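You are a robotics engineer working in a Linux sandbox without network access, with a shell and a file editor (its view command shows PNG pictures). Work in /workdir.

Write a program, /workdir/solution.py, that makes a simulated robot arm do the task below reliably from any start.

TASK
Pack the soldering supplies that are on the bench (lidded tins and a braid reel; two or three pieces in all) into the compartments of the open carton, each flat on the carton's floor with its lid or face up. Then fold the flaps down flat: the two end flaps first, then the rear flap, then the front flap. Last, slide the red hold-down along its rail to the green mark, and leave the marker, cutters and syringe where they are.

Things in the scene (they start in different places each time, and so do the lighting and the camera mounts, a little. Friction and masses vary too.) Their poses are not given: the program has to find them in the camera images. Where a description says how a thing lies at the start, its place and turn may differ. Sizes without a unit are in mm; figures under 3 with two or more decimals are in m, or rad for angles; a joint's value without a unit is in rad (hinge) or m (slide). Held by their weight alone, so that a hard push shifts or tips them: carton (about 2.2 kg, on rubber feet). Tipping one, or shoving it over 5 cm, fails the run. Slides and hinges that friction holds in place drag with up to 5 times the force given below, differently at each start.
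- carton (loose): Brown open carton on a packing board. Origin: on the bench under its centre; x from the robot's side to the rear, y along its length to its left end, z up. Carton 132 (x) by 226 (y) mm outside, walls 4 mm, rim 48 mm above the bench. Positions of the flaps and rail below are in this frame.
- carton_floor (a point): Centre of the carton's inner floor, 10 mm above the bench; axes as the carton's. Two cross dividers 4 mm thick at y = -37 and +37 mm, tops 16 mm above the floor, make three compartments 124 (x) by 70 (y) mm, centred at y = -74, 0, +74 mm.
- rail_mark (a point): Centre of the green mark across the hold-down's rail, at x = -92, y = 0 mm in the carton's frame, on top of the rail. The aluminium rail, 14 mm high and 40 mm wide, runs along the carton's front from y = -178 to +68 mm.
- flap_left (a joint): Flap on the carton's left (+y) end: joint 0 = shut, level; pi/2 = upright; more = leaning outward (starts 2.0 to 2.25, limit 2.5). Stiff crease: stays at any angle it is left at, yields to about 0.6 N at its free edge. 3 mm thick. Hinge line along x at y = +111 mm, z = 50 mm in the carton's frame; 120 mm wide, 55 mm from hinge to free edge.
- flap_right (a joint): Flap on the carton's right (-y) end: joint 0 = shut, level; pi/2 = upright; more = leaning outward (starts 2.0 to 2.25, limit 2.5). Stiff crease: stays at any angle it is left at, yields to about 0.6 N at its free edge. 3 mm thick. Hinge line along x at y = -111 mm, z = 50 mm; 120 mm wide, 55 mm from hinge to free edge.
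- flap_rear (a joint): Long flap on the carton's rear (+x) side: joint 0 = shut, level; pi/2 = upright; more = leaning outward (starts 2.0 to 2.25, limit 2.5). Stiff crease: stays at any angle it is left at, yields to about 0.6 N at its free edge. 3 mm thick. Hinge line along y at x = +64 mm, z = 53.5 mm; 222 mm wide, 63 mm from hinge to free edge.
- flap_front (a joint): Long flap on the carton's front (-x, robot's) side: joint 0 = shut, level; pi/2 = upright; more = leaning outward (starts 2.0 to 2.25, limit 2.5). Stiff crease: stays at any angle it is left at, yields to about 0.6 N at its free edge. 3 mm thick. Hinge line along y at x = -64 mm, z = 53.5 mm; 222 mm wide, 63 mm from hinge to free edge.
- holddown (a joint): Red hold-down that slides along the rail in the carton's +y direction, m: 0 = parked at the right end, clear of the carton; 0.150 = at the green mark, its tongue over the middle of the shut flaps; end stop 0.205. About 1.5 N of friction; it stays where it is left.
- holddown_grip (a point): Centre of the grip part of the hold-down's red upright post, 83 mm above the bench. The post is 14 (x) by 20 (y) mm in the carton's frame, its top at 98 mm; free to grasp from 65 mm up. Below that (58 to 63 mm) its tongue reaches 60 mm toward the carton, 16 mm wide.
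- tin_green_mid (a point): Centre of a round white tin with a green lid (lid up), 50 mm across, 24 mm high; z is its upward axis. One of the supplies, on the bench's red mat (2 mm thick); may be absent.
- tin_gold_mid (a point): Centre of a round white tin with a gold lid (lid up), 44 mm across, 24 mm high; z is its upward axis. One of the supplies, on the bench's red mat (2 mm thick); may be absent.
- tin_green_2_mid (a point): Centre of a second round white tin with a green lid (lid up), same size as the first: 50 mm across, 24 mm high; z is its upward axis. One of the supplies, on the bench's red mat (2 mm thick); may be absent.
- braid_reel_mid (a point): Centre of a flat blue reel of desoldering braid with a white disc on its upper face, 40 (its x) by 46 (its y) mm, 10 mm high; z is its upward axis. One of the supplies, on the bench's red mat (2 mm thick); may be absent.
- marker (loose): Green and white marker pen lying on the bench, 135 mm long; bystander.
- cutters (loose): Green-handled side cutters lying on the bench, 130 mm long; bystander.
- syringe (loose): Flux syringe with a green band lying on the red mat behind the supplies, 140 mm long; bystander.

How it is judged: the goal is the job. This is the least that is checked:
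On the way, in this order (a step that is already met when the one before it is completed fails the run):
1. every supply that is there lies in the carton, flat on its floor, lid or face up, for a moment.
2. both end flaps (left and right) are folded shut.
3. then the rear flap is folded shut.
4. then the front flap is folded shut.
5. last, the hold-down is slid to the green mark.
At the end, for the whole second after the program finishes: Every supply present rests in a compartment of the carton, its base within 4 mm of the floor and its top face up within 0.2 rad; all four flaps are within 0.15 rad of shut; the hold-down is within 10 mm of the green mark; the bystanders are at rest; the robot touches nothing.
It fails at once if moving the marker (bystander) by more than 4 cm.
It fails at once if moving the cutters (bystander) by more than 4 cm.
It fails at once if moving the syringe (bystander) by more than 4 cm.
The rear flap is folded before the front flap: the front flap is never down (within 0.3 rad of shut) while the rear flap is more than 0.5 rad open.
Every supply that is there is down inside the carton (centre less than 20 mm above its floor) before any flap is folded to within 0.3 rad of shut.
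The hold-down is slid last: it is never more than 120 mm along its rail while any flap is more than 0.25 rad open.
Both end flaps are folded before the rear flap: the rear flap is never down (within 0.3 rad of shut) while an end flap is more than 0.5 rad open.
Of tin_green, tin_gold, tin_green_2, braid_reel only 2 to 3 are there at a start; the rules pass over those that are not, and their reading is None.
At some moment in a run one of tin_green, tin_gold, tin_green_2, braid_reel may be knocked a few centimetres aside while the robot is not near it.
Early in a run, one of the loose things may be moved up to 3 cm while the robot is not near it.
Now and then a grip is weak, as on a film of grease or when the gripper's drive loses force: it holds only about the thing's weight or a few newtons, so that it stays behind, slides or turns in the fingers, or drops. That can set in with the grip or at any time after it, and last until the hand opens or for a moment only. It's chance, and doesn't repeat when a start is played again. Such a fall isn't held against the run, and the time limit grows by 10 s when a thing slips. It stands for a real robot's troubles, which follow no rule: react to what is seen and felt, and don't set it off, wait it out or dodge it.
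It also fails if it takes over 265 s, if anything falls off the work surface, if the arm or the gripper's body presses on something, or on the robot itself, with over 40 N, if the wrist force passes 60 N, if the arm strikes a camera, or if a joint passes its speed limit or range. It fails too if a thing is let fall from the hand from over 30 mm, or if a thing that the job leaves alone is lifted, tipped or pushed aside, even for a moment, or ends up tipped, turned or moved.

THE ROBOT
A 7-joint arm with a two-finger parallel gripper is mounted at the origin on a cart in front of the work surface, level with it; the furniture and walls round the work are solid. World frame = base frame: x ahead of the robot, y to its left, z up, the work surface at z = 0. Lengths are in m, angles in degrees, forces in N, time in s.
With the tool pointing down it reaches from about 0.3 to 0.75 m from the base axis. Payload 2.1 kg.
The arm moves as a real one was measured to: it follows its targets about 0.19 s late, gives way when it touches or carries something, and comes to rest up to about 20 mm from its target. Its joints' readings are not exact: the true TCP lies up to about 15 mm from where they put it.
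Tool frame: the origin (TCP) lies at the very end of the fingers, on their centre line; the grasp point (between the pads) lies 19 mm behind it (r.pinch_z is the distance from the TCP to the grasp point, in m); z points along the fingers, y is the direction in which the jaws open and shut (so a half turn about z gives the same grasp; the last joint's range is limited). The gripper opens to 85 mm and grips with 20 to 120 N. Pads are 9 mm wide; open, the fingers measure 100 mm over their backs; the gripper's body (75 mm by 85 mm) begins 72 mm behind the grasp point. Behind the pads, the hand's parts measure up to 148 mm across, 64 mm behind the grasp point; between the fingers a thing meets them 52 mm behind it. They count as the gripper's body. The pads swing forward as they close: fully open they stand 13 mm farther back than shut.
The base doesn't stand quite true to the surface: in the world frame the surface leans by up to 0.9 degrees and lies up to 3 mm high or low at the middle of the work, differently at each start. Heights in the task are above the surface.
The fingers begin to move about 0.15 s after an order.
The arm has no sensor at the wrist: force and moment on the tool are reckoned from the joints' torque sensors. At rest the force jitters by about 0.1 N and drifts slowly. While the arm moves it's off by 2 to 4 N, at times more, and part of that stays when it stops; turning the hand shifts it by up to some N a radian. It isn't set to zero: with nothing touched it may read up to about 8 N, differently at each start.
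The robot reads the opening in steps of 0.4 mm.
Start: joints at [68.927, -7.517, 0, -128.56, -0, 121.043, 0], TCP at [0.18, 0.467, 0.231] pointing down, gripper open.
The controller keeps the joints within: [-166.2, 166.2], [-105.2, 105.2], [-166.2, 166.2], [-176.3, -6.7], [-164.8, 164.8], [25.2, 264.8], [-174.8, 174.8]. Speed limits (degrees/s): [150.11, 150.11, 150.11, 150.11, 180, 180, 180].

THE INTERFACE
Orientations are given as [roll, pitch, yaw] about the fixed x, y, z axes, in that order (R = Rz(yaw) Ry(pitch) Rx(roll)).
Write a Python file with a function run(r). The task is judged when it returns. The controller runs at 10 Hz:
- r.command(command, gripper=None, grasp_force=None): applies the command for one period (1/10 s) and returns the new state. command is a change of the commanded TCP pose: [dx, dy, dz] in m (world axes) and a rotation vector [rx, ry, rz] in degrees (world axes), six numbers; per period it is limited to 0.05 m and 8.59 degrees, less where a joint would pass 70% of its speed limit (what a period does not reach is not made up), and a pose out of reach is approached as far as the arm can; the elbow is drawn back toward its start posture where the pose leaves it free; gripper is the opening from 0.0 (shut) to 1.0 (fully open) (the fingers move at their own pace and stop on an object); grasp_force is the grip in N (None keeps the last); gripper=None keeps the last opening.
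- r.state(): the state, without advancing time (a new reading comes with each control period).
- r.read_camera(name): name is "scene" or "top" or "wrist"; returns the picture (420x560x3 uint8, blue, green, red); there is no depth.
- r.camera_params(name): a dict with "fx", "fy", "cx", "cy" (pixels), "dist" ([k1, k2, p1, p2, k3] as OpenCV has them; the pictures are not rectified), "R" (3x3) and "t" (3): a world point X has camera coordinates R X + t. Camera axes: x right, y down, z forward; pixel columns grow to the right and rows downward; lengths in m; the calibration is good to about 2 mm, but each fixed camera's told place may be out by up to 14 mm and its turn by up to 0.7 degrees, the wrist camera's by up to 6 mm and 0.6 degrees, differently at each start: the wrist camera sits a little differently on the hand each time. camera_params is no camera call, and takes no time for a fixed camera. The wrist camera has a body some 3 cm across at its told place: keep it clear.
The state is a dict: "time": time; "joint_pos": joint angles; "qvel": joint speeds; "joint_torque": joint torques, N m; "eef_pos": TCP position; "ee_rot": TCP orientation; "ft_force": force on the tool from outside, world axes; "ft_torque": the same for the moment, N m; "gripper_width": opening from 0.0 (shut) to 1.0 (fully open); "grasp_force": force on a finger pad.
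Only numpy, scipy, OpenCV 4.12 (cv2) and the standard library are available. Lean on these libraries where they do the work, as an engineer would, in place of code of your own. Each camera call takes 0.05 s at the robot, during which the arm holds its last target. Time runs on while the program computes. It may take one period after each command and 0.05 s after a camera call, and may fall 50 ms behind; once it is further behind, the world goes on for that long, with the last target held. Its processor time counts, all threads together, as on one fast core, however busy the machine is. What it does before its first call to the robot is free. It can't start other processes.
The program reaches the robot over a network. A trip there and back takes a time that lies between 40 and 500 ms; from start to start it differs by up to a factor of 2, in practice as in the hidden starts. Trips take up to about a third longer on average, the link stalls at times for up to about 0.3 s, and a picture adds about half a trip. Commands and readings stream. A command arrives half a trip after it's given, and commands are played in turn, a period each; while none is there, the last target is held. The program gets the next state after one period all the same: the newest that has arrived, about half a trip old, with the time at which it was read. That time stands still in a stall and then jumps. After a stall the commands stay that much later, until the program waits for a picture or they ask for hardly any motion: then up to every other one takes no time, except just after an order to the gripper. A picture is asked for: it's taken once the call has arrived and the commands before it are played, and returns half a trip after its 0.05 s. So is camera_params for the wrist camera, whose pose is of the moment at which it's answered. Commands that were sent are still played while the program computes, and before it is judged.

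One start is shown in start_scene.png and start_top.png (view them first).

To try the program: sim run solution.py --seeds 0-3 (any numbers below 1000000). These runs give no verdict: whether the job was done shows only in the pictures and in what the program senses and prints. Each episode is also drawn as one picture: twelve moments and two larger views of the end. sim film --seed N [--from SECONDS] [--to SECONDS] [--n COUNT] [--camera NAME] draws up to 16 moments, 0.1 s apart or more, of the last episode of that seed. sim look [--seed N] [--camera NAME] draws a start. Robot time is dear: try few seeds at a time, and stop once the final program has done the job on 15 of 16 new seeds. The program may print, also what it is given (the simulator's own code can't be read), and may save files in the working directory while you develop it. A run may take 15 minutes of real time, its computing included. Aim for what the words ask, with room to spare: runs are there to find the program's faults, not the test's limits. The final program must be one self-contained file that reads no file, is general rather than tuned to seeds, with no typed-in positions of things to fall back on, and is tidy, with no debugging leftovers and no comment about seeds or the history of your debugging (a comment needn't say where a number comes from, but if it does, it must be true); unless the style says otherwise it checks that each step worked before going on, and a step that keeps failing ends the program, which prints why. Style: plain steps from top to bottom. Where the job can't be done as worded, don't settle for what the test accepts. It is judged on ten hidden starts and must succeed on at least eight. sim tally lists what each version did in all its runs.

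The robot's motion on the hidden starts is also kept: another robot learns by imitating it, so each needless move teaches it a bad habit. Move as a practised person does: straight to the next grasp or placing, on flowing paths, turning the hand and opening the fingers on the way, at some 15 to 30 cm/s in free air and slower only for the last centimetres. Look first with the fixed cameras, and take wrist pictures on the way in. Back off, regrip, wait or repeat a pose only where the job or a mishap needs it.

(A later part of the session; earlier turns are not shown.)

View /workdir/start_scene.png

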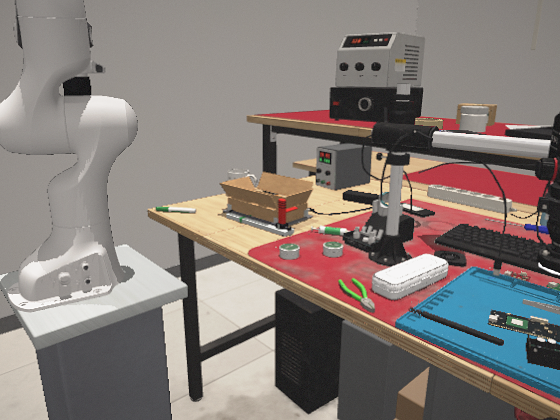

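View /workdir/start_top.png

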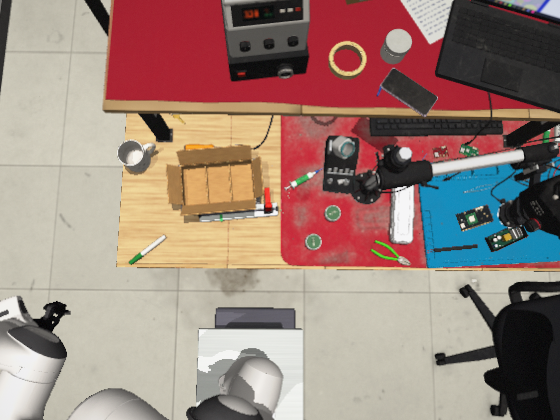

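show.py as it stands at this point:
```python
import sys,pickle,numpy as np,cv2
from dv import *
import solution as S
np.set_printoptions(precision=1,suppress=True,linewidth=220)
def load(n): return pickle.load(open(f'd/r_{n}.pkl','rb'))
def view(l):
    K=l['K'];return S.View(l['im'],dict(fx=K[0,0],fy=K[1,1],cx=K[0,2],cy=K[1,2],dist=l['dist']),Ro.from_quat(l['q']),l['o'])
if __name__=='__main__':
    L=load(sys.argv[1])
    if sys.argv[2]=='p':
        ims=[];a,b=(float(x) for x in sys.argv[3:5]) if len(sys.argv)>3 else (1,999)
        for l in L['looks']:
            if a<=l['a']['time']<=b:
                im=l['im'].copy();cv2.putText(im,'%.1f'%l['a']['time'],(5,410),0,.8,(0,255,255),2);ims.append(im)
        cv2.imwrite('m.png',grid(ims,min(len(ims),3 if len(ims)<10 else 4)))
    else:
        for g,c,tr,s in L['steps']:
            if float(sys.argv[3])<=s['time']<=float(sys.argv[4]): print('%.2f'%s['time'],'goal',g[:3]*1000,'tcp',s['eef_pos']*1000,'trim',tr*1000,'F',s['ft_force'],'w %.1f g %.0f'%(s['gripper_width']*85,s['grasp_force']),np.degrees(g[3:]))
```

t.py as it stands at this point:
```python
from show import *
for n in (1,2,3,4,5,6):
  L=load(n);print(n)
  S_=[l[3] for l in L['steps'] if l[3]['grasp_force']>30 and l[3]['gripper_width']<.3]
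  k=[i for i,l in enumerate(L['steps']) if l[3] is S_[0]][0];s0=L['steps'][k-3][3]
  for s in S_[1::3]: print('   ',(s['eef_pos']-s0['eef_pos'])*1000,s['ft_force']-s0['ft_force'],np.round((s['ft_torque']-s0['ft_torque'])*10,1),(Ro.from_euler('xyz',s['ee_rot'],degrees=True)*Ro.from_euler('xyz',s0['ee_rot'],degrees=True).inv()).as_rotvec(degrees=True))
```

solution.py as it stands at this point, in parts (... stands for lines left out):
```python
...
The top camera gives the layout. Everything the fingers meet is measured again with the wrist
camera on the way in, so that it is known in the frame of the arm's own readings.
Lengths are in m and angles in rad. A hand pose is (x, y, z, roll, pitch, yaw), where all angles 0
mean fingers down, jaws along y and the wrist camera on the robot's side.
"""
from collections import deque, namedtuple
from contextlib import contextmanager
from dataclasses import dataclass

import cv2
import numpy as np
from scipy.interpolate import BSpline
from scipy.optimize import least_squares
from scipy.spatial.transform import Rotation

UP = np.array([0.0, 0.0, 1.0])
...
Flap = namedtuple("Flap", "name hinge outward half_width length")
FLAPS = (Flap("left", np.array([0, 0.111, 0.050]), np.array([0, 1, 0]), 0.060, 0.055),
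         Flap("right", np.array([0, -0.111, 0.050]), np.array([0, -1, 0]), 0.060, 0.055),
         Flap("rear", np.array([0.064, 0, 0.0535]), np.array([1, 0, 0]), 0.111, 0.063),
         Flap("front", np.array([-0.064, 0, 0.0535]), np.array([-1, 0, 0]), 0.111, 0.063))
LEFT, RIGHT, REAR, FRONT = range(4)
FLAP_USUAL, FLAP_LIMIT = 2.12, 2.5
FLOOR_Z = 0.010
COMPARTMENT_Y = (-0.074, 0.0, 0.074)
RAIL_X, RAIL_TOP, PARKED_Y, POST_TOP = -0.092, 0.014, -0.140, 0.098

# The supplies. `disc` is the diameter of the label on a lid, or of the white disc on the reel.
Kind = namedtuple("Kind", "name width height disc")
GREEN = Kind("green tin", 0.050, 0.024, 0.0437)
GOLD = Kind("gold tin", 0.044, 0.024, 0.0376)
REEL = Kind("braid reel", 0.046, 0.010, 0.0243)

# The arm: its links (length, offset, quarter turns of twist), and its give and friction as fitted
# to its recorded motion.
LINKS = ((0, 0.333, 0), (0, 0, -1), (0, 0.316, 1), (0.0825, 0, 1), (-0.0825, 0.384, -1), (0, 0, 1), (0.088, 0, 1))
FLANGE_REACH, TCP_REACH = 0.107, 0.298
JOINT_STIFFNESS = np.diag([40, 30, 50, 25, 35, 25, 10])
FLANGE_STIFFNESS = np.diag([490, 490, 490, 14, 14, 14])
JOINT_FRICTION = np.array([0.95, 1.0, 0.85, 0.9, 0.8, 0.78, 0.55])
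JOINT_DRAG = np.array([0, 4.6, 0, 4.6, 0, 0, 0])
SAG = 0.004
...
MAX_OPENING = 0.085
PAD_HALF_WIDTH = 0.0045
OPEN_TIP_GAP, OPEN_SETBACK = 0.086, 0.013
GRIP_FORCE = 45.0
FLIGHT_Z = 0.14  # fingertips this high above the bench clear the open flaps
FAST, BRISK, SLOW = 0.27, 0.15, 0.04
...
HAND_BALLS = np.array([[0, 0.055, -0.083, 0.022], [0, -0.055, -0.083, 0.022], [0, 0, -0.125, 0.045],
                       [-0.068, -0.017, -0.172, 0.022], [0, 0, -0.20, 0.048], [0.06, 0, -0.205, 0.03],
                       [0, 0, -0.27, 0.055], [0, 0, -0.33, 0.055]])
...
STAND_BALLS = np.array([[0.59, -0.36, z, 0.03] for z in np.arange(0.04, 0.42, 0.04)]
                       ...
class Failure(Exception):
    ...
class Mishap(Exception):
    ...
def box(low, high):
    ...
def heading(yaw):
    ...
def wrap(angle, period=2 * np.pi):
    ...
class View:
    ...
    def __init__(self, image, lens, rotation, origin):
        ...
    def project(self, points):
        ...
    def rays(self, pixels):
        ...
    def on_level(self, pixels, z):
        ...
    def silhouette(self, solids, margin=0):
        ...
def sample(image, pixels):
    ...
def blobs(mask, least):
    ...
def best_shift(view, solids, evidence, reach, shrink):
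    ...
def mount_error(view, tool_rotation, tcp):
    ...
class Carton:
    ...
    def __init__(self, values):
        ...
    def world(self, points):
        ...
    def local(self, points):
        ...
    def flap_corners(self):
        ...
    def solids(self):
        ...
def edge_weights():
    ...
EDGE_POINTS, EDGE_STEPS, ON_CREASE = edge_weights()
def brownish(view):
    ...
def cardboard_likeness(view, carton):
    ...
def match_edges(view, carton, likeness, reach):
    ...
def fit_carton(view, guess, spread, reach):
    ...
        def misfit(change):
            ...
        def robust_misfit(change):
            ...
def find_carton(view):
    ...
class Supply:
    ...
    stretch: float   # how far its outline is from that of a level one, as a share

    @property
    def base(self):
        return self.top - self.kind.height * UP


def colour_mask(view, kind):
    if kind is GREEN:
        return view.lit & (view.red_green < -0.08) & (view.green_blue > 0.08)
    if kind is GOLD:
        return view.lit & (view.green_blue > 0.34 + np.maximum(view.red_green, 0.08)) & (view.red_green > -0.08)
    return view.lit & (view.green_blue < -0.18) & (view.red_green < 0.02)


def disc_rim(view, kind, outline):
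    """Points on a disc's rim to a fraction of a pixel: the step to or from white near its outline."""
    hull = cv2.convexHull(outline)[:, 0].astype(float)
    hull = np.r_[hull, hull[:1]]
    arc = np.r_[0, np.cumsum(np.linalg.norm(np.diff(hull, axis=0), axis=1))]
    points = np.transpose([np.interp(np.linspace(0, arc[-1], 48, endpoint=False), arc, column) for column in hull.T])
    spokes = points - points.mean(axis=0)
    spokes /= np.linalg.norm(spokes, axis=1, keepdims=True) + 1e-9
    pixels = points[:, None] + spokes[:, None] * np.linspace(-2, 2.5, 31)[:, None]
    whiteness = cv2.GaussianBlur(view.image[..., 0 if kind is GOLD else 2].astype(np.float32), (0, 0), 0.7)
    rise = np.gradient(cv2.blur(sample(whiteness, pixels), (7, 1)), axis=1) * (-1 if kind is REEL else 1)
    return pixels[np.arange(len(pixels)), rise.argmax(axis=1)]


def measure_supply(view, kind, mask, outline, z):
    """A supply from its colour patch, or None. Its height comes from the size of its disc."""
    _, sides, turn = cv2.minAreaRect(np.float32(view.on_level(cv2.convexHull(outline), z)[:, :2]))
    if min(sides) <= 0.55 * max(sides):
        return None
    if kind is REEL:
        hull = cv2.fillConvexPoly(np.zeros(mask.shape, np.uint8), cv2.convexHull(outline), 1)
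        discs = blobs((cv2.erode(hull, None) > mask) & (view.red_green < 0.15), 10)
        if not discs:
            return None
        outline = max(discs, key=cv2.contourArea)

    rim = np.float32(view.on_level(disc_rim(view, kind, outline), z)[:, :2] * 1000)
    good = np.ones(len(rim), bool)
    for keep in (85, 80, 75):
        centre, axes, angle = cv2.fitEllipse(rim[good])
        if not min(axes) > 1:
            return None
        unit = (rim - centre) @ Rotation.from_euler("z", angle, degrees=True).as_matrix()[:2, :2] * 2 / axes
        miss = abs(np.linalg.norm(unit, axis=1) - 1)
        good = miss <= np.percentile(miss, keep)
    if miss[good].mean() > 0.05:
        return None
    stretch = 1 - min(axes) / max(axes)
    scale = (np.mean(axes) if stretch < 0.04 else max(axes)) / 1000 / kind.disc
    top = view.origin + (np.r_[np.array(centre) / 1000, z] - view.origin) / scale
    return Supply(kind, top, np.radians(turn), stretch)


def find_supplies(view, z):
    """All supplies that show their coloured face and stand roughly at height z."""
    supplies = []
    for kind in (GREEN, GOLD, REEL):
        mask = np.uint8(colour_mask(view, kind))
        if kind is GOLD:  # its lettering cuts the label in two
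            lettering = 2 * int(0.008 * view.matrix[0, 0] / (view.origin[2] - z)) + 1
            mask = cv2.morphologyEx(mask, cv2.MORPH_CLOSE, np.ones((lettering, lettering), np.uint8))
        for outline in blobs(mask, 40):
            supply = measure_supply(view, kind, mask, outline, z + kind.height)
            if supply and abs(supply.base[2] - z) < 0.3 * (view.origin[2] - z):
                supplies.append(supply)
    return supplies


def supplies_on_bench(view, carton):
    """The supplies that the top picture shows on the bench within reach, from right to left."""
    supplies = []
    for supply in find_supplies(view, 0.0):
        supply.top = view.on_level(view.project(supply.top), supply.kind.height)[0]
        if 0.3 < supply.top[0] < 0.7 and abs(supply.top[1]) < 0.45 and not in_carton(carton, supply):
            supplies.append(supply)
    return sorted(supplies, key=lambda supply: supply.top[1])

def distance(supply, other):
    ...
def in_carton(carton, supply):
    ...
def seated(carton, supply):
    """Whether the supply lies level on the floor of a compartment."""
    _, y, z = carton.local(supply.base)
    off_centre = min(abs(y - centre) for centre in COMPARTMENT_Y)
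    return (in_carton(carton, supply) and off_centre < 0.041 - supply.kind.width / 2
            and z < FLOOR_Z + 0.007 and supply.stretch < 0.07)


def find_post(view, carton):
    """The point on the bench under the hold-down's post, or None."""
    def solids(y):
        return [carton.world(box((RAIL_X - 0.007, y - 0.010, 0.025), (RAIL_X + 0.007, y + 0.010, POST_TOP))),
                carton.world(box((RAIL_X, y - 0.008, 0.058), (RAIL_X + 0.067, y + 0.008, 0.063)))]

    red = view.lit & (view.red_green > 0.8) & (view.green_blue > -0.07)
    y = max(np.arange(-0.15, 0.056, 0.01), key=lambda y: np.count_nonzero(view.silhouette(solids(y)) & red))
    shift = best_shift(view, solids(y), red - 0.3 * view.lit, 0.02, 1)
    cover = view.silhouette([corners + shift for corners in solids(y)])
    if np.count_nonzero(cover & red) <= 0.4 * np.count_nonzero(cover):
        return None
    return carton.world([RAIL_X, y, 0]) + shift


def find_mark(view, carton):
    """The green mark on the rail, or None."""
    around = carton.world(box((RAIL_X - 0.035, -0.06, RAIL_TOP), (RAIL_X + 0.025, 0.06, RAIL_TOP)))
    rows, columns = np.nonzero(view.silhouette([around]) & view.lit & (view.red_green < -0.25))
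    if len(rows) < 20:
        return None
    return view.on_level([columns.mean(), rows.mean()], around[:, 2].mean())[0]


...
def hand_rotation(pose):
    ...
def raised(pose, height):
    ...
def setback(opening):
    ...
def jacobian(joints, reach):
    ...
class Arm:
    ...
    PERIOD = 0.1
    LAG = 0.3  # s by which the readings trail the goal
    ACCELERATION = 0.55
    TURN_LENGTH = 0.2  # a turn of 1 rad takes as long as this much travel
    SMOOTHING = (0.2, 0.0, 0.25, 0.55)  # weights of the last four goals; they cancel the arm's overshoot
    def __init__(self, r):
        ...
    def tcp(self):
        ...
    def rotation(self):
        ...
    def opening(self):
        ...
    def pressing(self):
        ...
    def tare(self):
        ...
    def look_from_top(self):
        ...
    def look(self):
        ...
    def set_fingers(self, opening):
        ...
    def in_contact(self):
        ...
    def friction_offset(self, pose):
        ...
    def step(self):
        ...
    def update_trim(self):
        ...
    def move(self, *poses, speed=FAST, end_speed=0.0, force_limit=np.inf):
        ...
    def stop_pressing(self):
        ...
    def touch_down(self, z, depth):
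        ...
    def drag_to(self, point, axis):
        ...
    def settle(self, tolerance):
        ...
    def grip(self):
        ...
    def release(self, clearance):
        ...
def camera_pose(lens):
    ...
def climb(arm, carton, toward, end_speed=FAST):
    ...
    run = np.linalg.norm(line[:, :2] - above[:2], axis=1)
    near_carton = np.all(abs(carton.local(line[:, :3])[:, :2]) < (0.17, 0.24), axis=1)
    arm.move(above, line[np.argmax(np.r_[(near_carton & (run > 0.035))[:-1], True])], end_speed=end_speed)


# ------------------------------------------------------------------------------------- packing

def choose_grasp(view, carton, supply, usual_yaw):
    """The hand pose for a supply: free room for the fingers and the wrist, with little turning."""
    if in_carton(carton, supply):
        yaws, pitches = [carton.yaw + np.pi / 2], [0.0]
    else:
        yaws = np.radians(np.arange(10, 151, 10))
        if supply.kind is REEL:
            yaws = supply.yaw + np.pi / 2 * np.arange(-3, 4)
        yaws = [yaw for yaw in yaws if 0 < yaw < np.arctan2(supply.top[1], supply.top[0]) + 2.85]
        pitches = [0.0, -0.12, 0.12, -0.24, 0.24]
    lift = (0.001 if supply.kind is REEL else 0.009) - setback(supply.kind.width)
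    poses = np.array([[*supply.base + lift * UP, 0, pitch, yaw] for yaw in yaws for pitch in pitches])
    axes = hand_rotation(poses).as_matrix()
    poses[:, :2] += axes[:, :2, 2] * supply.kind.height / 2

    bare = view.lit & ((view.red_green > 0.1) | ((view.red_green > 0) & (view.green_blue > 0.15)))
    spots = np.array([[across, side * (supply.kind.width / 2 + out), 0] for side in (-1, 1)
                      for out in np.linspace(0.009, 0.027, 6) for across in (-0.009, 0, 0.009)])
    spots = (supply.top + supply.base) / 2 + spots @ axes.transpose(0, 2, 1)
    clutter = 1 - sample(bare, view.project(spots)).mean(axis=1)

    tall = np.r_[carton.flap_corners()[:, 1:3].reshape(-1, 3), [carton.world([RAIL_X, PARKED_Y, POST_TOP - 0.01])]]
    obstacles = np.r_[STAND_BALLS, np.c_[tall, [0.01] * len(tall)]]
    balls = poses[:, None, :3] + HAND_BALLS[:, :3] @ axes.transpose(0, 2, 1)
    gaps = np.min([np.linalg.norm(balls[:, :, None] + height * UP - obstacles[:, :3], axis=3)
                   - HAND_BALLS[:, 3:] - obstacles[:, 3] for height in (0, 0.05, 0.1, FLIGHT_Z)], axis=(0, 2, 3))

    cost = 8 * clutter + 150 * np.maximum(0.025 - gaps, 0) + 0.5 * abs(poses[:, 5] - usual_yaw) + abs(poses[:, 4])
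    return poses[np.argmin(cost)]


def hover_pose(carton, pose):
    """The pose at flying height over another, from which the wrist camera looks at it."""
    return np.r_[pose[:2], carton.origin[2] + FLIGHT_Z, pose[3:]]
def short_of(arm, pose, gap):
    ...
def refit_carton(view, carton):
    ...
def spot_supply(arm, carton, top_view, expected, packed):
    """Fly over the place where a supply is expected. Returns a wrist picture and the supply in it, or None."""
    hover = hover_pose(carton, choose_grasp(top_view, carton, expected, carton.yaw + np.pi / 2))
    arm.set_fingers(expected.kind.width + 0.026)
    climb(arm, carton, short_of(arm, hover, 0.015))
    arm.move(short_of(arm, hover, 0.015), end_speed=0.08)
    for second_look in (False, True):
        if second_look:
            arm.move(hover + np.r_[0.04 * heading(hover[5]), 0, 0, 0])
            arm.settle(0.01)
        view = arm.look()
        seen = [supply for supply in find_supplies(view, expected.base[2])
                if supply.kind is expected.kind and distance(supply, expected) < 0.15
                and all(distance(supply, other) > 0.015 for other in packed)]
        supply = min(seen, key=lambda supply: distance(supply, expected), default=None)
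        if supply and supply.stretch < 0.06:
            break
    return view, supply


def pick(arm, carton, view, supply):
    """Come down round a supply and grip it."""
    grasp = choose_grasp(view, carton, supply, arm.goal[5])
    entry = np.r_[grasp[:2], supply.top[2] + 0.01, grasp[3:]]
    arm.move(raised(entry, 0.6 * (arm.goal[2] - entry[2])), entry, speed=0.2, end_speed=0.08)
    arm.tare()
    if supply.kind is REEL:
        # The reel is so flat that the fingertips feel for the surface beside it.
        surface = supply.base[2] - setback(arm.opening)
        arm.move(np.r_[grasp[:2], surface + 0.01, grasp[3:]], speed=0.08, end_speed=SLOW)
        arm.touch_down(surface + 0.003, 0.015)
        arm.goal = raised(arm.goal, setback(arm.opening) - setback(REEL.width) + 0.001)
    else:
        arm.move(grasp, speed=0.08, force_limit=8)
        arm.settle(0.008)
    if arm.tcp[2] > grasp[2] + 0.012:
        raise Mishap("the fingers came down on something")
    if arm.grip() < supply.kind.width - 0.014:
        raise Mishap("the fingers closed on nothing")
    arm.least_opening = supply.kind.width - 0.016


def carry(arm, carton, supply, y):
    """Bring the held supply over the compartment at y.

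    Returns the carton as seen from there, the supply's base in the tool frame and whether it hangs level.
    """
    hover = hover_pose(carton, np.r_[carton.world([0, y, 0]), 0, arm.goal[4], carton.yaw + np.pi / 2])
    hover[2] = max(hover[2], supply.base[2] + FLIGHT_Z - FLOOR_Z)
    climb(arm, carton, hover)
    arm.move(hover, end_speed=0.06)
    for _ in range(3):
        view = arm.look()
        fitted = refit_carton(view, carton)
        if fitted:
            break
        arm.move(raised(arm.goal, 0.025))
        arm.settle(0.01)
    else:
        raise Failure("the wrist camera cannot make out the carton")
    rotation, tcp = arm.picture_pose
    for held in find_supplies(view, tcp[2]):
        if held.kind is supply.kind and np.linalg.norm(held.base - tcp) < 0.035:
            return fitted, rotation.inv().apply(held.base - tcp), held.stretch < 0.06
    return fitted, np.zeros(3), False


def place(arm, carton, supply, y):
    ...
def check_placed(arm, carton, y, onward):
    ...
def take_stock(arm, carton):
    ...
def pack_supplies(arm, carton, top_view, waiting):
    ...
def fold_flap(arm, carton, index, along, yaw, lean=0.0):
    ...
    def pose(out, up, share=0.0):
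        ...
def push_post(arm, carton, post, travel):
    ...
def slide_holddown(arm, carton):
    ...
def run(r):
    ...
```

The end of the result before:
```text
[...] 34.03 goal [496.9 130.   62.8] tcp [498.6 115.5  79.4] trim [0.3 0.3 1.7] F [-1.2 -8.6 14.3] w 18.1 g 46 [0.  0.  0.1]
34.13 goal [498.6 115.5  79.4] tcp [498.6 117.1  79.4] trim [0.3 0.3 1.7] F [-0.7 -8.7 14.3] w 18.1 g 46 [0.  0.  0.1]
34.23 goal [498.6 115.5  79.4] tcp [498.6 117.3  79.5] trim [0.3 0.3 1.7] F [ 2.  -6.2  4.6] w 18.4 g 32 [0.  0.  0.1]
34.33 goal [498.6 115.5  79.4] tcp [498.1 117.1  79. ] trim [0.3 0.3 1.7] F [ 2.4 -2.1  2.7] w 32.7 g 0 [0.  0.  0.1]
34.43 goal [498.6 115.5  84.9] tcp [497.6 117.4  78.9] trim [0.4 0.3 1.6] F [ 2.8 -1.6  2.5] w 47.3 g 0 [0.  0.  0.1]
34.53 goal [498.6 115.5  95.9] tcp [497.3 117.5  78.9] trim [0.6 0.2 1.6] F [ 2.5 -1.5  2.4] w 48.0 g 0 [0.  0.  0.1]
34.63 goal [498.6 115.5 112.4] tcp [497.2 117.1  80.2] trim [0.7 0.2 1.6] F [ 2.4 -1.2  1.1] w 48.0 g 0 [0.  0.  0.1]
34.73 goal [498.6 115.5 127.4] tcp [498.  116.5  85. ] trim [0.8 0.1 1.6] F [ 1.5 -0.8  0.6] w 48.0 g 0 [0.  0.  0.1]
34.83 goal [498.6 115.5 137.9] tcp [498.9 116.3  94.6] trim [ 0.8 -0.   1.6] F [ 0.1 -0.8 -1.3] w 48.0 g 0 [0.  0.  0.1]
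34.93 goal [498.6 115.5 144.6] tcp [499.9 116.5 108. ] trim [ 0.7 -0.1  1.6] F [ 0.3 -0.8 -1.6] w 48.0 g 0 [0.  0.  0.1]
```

```bash
cd /workdir; grep -A4 -E 'seed 1[01]: ' o.txt >/dev/null; awk '/^seed (8|10|11): /{p=1} /^seed (6|7|9): /{p=0} p' o.txt | grep -E 'seed|find_supp|choose' | grep -v drawn| cut -c1-200; cat > t.py <<'E'
from show import *
np.set_printoptions(precision=2)
ims=[]
for l in load(9)['looks'][-4:]:
    v=view(l);red = v.lit & (v.red_green > 0.8) & (v.green_blue > -0.07);im=v.image.copy();im[red]=(255,255,0);ims.append(im)
ims[0]=load(9)['looks'][-4]['im']
for n in (1,2,3,4,5,6,7,8,9,10,11):
    v=view(load(n)['looks'][-1]);m=np.zeros((420,560),bool);m[150:300,200:320]=1
    r=m&(v.red_green>.45)&v.lit;r=cv2.erode(np.uint8(r),None)>0;mat=~m&(v.red_green>.45)&v.lit
    print(n,r.sum(),np.percentile(v.red_green[r],[5,50,95]),np.percentile(v.green_blue[r],[5,50,95]),'mat',np.percentile(v.red_green[mat],[5,50,95]) if mat.any() else 0,np.percentile(v.green_blue[mat],[5,50,95]) if mat.any() else 0)
ims+=[l['im'] for l in load(8)['looks'] if 18<l['a']['time']<23][:3]+[l['im'] for l in load(10)['looks'][2:4]]+[l['im'] for l in load(11)['looks'][2:4]]
cv2.imwrite('m.png',grid(ims,4))
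E
python3 t.py
```

View /workdir/m.png

```text
seed 8: ran (45.95 s, 0.22 s of it while the program computed)
      [0.1] choose_grasp [424.1, -322.2, 6.5] [  0.   0. 100.]
      [3.8] find_supplies [('gre', [472.6, -190.1, -5.7], 0.074), ('gol', [421.6, -324.7, 2.2], 0.012)]
      [3.8] choose_grasp [421.6, -324.7, 8.7] [  0.   0. 100.]
      [7.9] find_supplies [('gol', [591.1, 31.6, 139.2], 0.015)]
      [10.7] find_supplies [('gol', [600.5, 45.3, 12.7], 0.002), ('bra', [453.2, -78.0, 14.0], 0.053)]
      [10.7] choose_grasp [474.2, -191.5, 5.5] [  0.   0. 100.]
      [11.9] find_supplies [('gre', [473.5, -193.2, 3.6], 0.0), ('bra', [448.5, -77.1, -1.8], 0.006)]
      [11.9] choose_grasp [473.5, -193.2, 9.1] [  0.   0. 100.]
      [15.7] find_supplies [('gre', [581.5, 93.5, 135.9], 0.008)]
      [18.4] find_supplies [('gre', [591.6, 117.6, 11.0], 0.007), ('gol', [600.6, 45.7, 12.8], 0.004), ('bra', [455.8, 0.3, 3.7], 0.025)]
      [18.4] choose_grasp [447.2, -75.5, -1.8] [  0. -14. 102.]
      [19.5] find_supplies [('gol', [602.6, 49.0, 4.0], 0.028), ('bra', [454.4, 0.5, -1.7], 0.028)]
      [19.5] choose_grasp [455.6, 0.6, -3.5] [  0. -14.   6.]
      [24.7] find_supplies [('bra', [572.2, 179.3, 136.5], 0.015)]
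      [27.5] find_supplies [('gre', [591.4, 118.8, 13.3], 0.004), ('bra', [576.8, 193.7, 11.8], 0.012)]
seed 10: ran (37.78 s, 0.1 s of it while the program computed)
      [0.2] choose_grasp [511.7, -280.5, -1.8] [ 0. 14. 43.]
      [3.8] find_supplies [('gre', [395.6, -155.0, 3.4], 0.011), ('bra', [512.8, -296.5, 8.4], 0.034)]
      [3.8] choose_grasp [513.6, -295.7, 6.6] [  0. -14.  46.]
      [8.3] find_supplies [('bra', [529.4, 19.7, 137.9], 0.017)]
      [11.3] find_supplies [('bra', [542.5, 33.1, 8.6], 0.02)]
      [11.3] choose_grasp [396.0, -141.3, 5.5] [  0.   0. 100.]
      [12.4] find_supplies [('gre', [399.8, -154.2, 4.1], 0.003)]
      [12.4] choose_grasp [399.8, -154.2, 9.7] [  0.   0. 100.]
      [16.3] find_supplies [('gre', [519.8, 91.2, 138.1], 0.008)]
      [19.0] find_supplies [('gre', [533.7, 108.3, 12.9], 0.006), ('bra', [544.6, 33.9, 14.3], 0.017)]
seed 11: ran (38.04 s, 0.15 s of it while the program computed)
      [0.1] choose_grasp [382.5, -309.4, 5.5] [ 0.  0. 90.]
      [3.7] find_supplies [('gre', [493.2, -271.4, -3.1], 0.054), ('gre', [396.5, -319.0, -1.0], 0.062)]
      [4.3] find_supplies [('gre', [492.7, -269.5, -3.1], 0.016), ('gre', [395.5, -317.3, -0.1], 0.007)]
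      [4.3] choose_grasp [395.5, -317.3, 5.5] [ 0.  0. 90.]
      [8.5] find_supplies [('gre', [514.4, 42.1, 137.0], 0.008)]
      [11.3] find_supplies [('gre', [543.7, 51.7, 9.5], 0.006)]
      [11.3] choose_grasp [477.4, -260.9, 5.5] [ 0.  0. 90.]
      [12.8] find_supplies [('gre', [491.1, -272.8, 1.8], 0.044)]
      [12.8] choose_grasp [491.1, -274.2, 7.4] [ 0.  7. 90.]
      [16.8] find_supplies [('gre', [545.5, 107.5, 136.0], 0.007)]
      [19.6] find_supplies [('gre', [550.8, 129.2, 5.8], 0.025), ('gre', [544.6, 53.9, 9.6], 0.007)]
1 1777 [0.85 1.26 1.39] [0.09 0.15 0.25] mat [0.56 0.98 1.14] [-0.15 -0.08  0.04]
2 1513 [1.28 1.45 1.69] [-0.04  0.09  0.22] mat [0.66 0.99 1.18] [-0.2  -0.11  0.02]
3 1891 [1.11 1.36 1.53] [-0.01  0.1   0.22] mat [0.72 0.93 1.07] [-0.15 -0.1   0.01]
4 1785 [0.77 1.21 1.31] [0.04 0.1  0.15] mat [0.53 0.96 1.12] [-0.18 -0.11  0.02]
5 1750 [1.22 1.38 1.59] [-0.    0.1   0.21] mat [0.54 0.94 1.1 ] [-0.14 -0.08  0.04]
6 1665 [1.21 1.43 1.77] [-0.01  0.11  0.24] mat [0.62 0.99 1.17] [-0.18 -0.12  0.01]
7 1846 [1.22 1.39 1.63] [-0.01  0.1   0.24] mat [0.55 0.95 1.09] [-0.17 -0.11  0.01]
8 1745 [1.29 1.52 1.78] [-0.06  0.11  0.26] mat [0.71 1.02 1.16] [-0.14 -0.08  0.04]
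9 1616 [0.49 0.97 1.01] [0.08 0.12 0.2 ] mat [0.59 0.9  1.07] [-0.14 -0.06  0.01]
10 1710 [1.21 1.44 1.61] [-0.01  0.1   0.23] mat [0.53 0.95 1.11] [-0.14 -0.07  0.05]
11 1708 [1.2  1.38 1.59] [-0.01  0.09  0.21] mat [0.56 0.98 1.16] [-0.18 -0.11  0.05]
```

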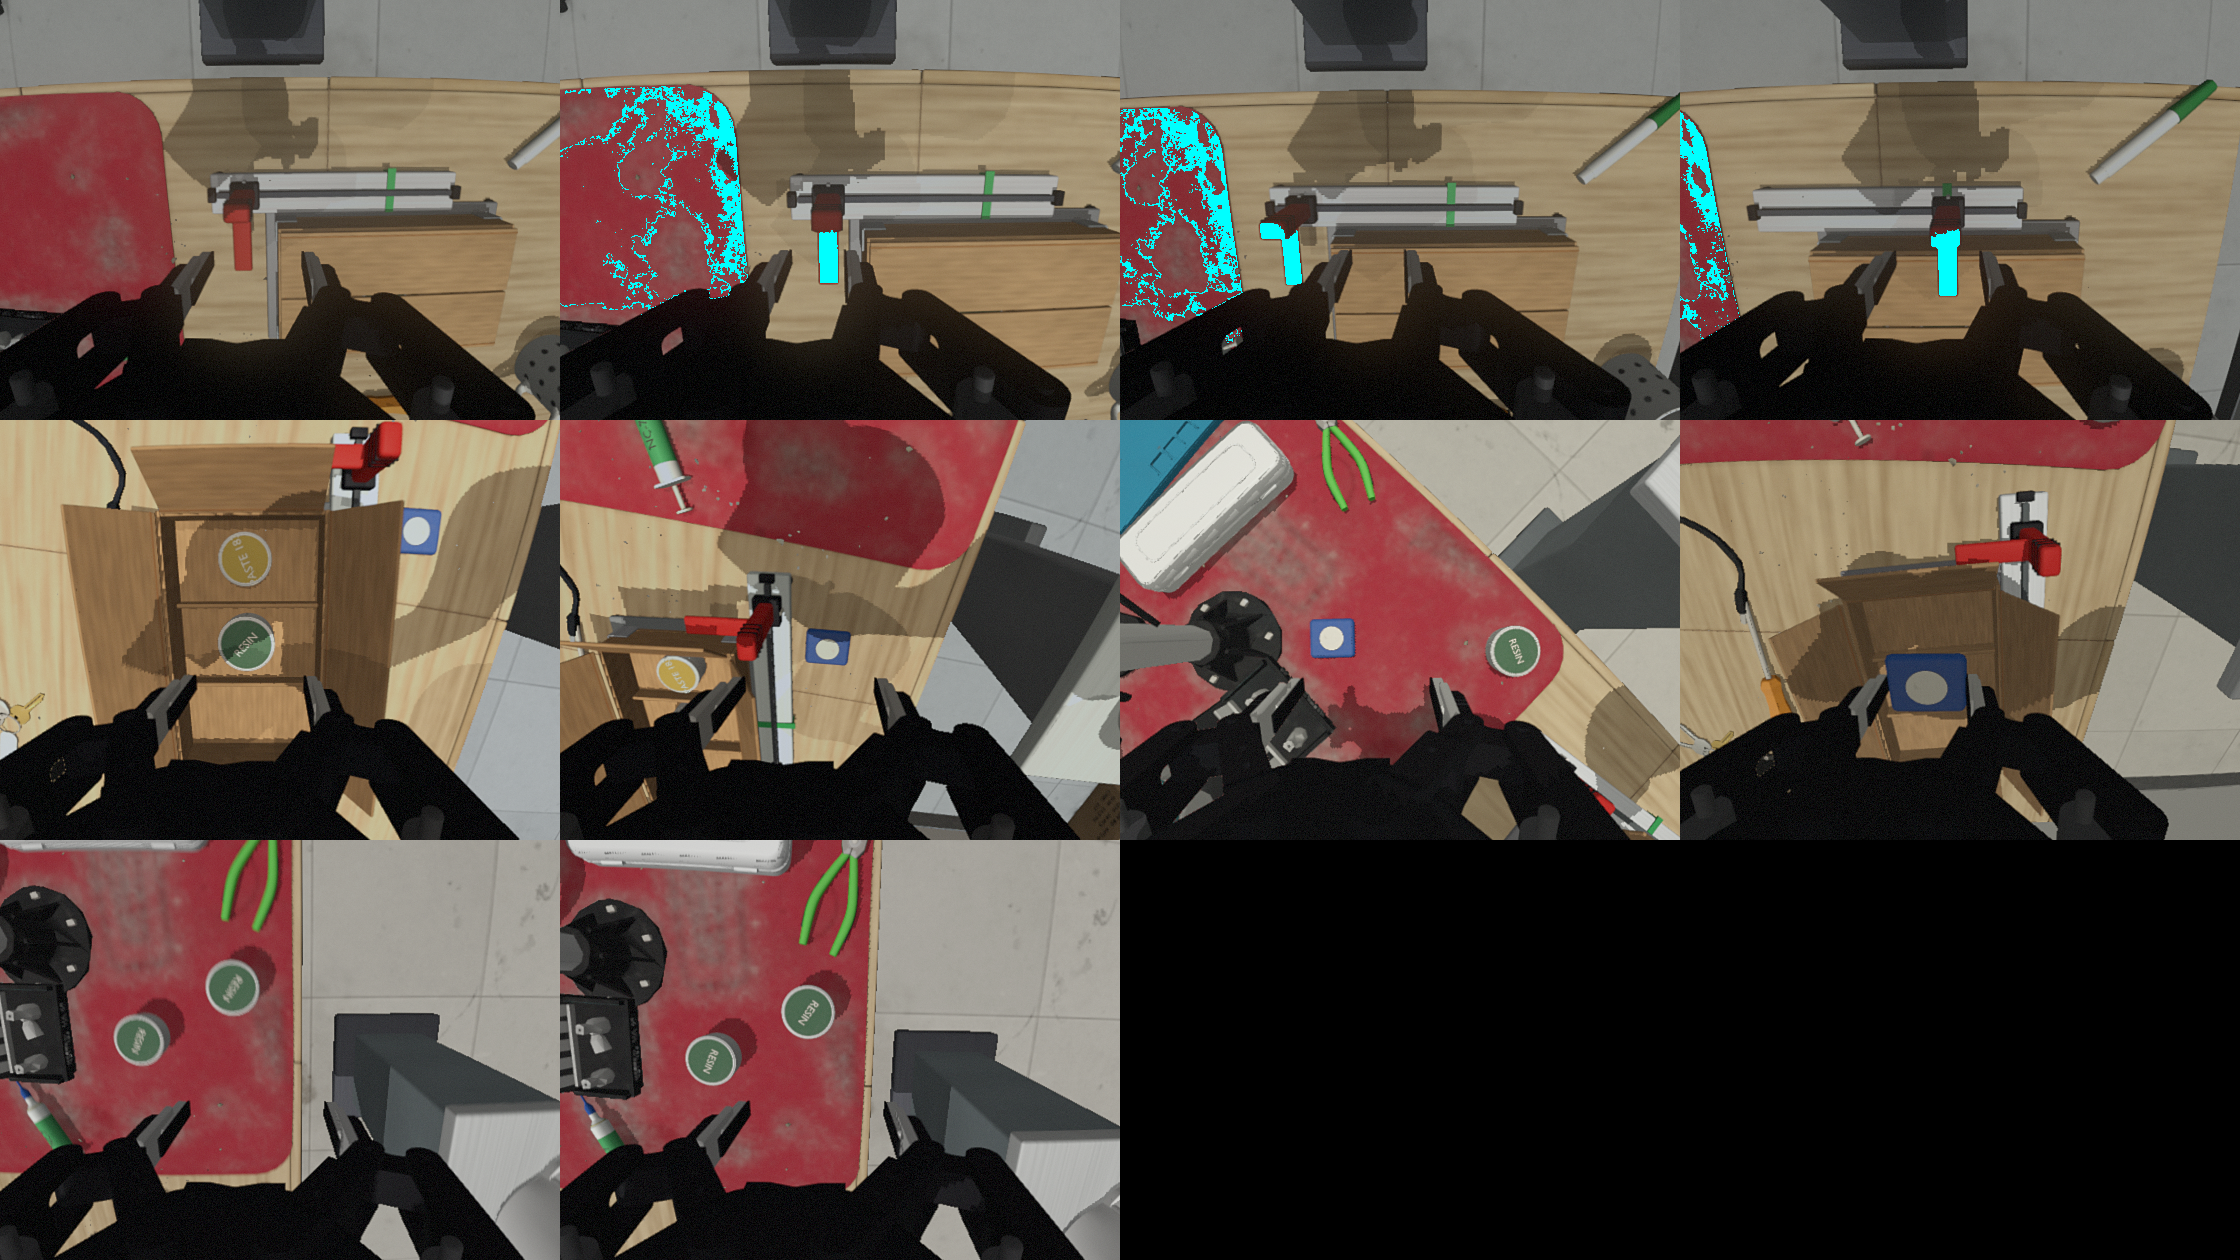

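```bash
cd /workdir; python3 - <<'E'
s=open('p1.py').read()
a=s.index('def colour_mask');b=s.index('def disc_rim')
s=s[:a]+'''def colour_mask(view, kind, strength):
    """Where the picture has a supply's colour; a `strength` below 1 also admits it washed out."""
    red_green, green_blue = view.red_green, view.green_blue
    if kind is GREEN:
        mask = (red_green < 0.12 - 0.2 * strength) & (green_blue > 0.08) & (green_blue > red_green + 0.12)
    elif kind is GOLD:
        mask = (green_blue > 0.34 * strength + np.maximum(strength * red_green, 0.08)) & (red_green > -0.08)
    else:
        mask = (green_blue < -0.18 * strength) & (red_green < 0.42 - 0.4 * strength)
    return np.uint8(mask & view.lit)


'''+s[b:]
a=s.index('def find_supplies')
s=s[:a]+'''def find_supplies(view, z):
    """All supplies that show their coloured face and stand roughly at height z."""
    supplies = []
    lettering = np.ones((2 * int(0.008 * view.matrix[0, 0] / (view.origin[2] - z)) + 1,) * 2, np.uint8)
    for kind, strength in product((GREEN, GOLD, REEL), (1.0, 0.8, 0.6)):
        mask = colour_mask(view, kind, strength)
        if kind is GOLD:  # its lettering cuts the label in two
            mask = cv2.morphologyEx(cv2.medianBlur(mask, 3), cv2.MORPH_CLOSE, lettering)
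        for outline in blobs(mask, max(40, lettering.size)):
            supply = measure_supply(view, kind, mask, outline, z + kind.height)
            if not supply or abs(supply.base[2] - z) > 0.3 * (view.origin[2] - z):
                continue
            twins = [other for other in supplies if cv2.pointPolygonTest(outline, view.project(other.top), False) > 0]
            if not twins:
                supplies.append(supply)
            elif twins[0].kind is kind and supply.stretch < twins[0].stretch - 0.02:
                supplies[supplies.index(twins[0])] = supply
    return supplies
'''
s=s.replace("from dataclasses import dataclass\n","from dataclasses import dataclass\nfrom itertools import product\n")
s=s.replace("(view.red_green < 0.15), 10)","(view.red_green < 0.25), 10)")
open('p1.py','w').write(s)
s=open('p2.py').read()
s=s.replace("(RAIL_X + 0.067, y + 0.008, 0.063)","(RAIL_X + 0.060, y + 0.008, 0.063)")
s=s.replace("red = view.lit & (view.red_green > 0.8) & (view.green_blue > -0.07)","red = (view.image[..., 2] > 35) & (view.red_green > 0.35) & (view.red_green > view.green_blue + 0.2) & (view.green_blue > -0.05)")
s=s.replace("red - 0.3 * view.lit, 0.02, 1)","red - 0.3, 0.02, 1)")
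s=s.replace("(view.red_green < -0.25))\n","(view.red_green < -0.15))\n")
s=s.replace("supply.stretch < 0.07)","supply.stretch < LEVEL_STRETCH)").replace("supply.stretch < 0.06:","supply.stretch < LEVEL_STRETCH:").replace("held.stretch < 0.06","held.stretch < LEVEL_STRETCH")
s=s.replace('''def choose_grasp(view, carton, supply, usual_yaw):
    """The hand pose for a supply: free room for the fingers and the wrist, with little turning."""''','''def choose_grasp(view, carton, supply, usual):
    """The hand pose for a supply: room for fingers and wrist, and near the `usual` pitch and yaw."""''')
s=s.replace('''    cost = 8 * clutter + 150 * np.maximum(0.025 - gaps, 0) + 0.5 * abs(poses[:, 5] - usual_yaw) + abs(poses[:, 4])
    return poses[np.argmin(cost)]''','''    turning = abs(poses[:, 4:] - usual) @ [0.8, 0.5] + 0.5 * abs(poses[:, 4])
    return poses[np.argmin(8 * clutter + 150 * np.maximum(0.025 - gaps, 0) + turning)]''')
s=s.replace("expected, carton.yaw + np.pi / 2))","expected, (0, carton.yaw + np.pi / 2)))").replace("supply, arm.goal[5])\n    entry","supply, arm.goal[4:])\n    entry")
open('p2.py','w').write(s)
s=open('p1.py').read().replace("0.046, 0.010, 0.0243)\n","0.046, 0.010, 0.0243)\nLEVEL_STRETCH = 0.1  # a disc that looks more oval than this is tilted or partly hidden\n");open('p1.py','w').write(s)
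E
cat p1.py p2.py > solution.py; cat > stress.py <<'E'
from show import *
import glob,time,collections,re
cv2.setNumThreads(1)
rng=np.random.default_rng(0)
def deg(im,mode):
    f=im.astype('f')
    if mode=='veil': f=.75*f+.25*cv2.GaussianBlur(f,(0,0),30)
    if mode=='dark': f=f*.65+rng.normal(0,2,f.shape)
    if mode=='bright': f=f*1.35
    if mode=='warm': f=f*[.9,1,1.07]
    if mode=='cool': f=f*[1.1,1,.94]
    return np.clip(f,0,255).astype('u1')
modes=['veil','dark','bright','warm','cool'];bad=collections.Counter();tot=0;T=[]
for f in sorted(glob.glob('d/r_*')):
    n=f[4:-4];L=load(n);top=L['looks'][1];c0=S.find_carton(view(top));ref=sorted(s.kind.name for s in S.supplies_on_bench(view(top),c0))
    for m in modes:
        v=view(dict(top,im=deg(top['im'],m)))
        try:
            c=S.find_carton(v);r=sorted(s.kind.name for s in S.supplies_on_bench(v,c))
            if r!=ref or np.linalg.norm(c.origin-c0.origin)>.012 or abs(c.yaw-c0.yaw)>.04: print(n,'top',m,r,ref,(c.values-c0.values)[[0,1,5]]*1000)
        except S.Failure as e: print(n,m,e)
    c=c0
    for l in L['looks'][2:]:
        if l['cam']=='top':continue
        v=view(l);t=l['a']['time'];tcp=l['a']['eef_pos']
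        if abs(l['a']['ee_rot'][2])<25 and tcp[1]>-.1 and l is not L['looks'][2] and t>25:
            p,k=S.find_post(v,c),S.find_mark(v,c);o=[]
            for m in modes:
                w=view(dict(l,im=deg(l['im'],m)));p2,k2=S.find_post(w,c),S.find_mark(w,c)
                if p2 is None or k2 is None or p is None or k is None or np.linalg.norm(p2-p)>.003 or abs(k2-k)[1]>.002:o.append((m,p2 is None or (p2-p)*1000,k2 is None or (k2-k)*1000))
            print(n,'post',None if p is None else c.local(p)*1000,o);continue
        t0=time.time();ref=[s for s in S.find_supplies(v,.005) if s.stretch<.04 and np.linalg.norm((s.top-tcp)[:2])<.1];T.append(time.time()-t0)
        fit=S.refit_carton(v,c) if np.linalg.norm(c.local(tcp)[:2]*[1,.5])<.07 else None
        for m in modes:
            w=view(dict(l,im=deg(l['im'],m)));r=S.find_supplies(w,.005)
            for s in ref:
                tot+=1;d=[np.linalg.norm(x.top-s.top) for x in r if x.kind is s.kind and x.stretch<.1]
                if not d or min(d)>.006: bad[m,s.kind.name]+=1
            for x in r:
                if x.stretch<.1 and all(np.linalg.norm((x.top-s.top)[:2])>.03 for s in S.find_supplies(v,.005)) and x.top[1]>-.45: print(n,t,m,'extra',x.kind.name,x.base*1000)
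            if fit:
                g=S.refit_carton(w,c)
                if g is None or np.linalg.norm(g.origin-fit.origin)>.004: print(n,t,m,'carton',g and (g.values-fit.values)[:6]*1000)
        if fit:c=fit
print(tot,bad,np.max(T),np.mean(T))
E
OMP_NUM_THREADS=1 python3 stress.py
```

```text
0 bright the carton is not in the top picture
1 top warm ['gold tin', 'green tin', 'green tin'] ['gold tin', 'green tin'] [-0.2  0.1 -0.1]
1 post [ -93.8 -134.1   -0. ] []
1 post [-92.    1.6   0. ] []
10 top veil ['braid reel'] ['braid reel', 'green tin'] [ 0.1 -0.8  3.1]
10 dark the carton is not in the top picture
10 bright the carton is not in the top picture
10 post [ -92.9 -140.8   -0. ] []
10 post [-92.    2.5   0. ] [('cool', array([0., 0., 0.]), array([0.7, 2.5, 0. ]))]
11 top warm ['green tin', 'green tin', 'green tin'] ['green tin', 'green tin'] [0.1 0.1 0.2]
11 post [ -92.9 -149.1    0. ] []
11 post [-92.   -0.8  -0. ] []
2 bright the carton is not in the top picture
2 post [ -93.7 -135.7    0. ] []
2 post [-93.7   2.5   0. ] [('dark', array([ 3.5, -0.4,  0. ]), array([-0., -0.,  0.]))]
3 dark the carton is not in the top picture
3 bright the carton is not in the top picture
3 post [ -92.8 -137.5    0. ] []
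3 post [-93.6   0.    0. ] []
4 bright the carton is not in the top picture
4 top warm ['braid reel', 'gold tin', 'green tin'] ['braid reel', 'gold tin'] [ 0.3 -0.2 -0.3]
4 post [ -92.  -138.3    0. ] []
4 post [-91.2  -0.8  -0. ] []
5 bright the carton is not in the top picture
5 24.3 veil carton [ 0.3 -7.2 -0.1 -0.6 -0.1 -0.3]
5 24.3 bright carton [  0.4 -12.6  -0.   -0.3   1.1  -0.3]
5 24.3 cool carton [  0.4 -12.7  -0.1  -0.6   1.1  -0.3]
5 post [ -92.9 -140.8    0. ] []
5 post [-93.6   2.3  -0. ] [('warm', array([   1.2, -170.3,   -0.6]), array([-0.1, -0. ,  0. ]))]
6 top veil ['gold tin'] ['gold tin', 'green tin'] [-0.2 -0.4 -2.4]
6 post [ -92.9 -144.2   -0. ] []
6 post [-92.8   2.2   0. ] []
7 post [ -91.2 -144.4    0. ] []
7 post [-91.2   3.   -0. ] []
8 bright the carton is not in the top picture
8 post [ -91.1 -145.8    0.1] []
8 post [-90.4  -0.    0. ] []
9 bright the carton is not in the top picture
9 post [ -93.8 -141.6   -0. ] [('veil', array([ 3.4, -1.9,  0. ]), array([-0.3, -0. ,  0. ]))]
9 post [ -93.6 -142.2   -0. ] [('veil', array([ 7. , -0.9, -0. ]), array([-0.7, -0. ,  0. ]))]
9 post [ -92.9 -142.5   -0.1] []
9 post [-92.8   3.8   0.1] []
485 Counter({('dark', 'green tin'): 4, ('veil', 'green tin'): 3, ('bright', 'braid reel'): 2}) 0.015018701553344727 0.009792717297871907
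```

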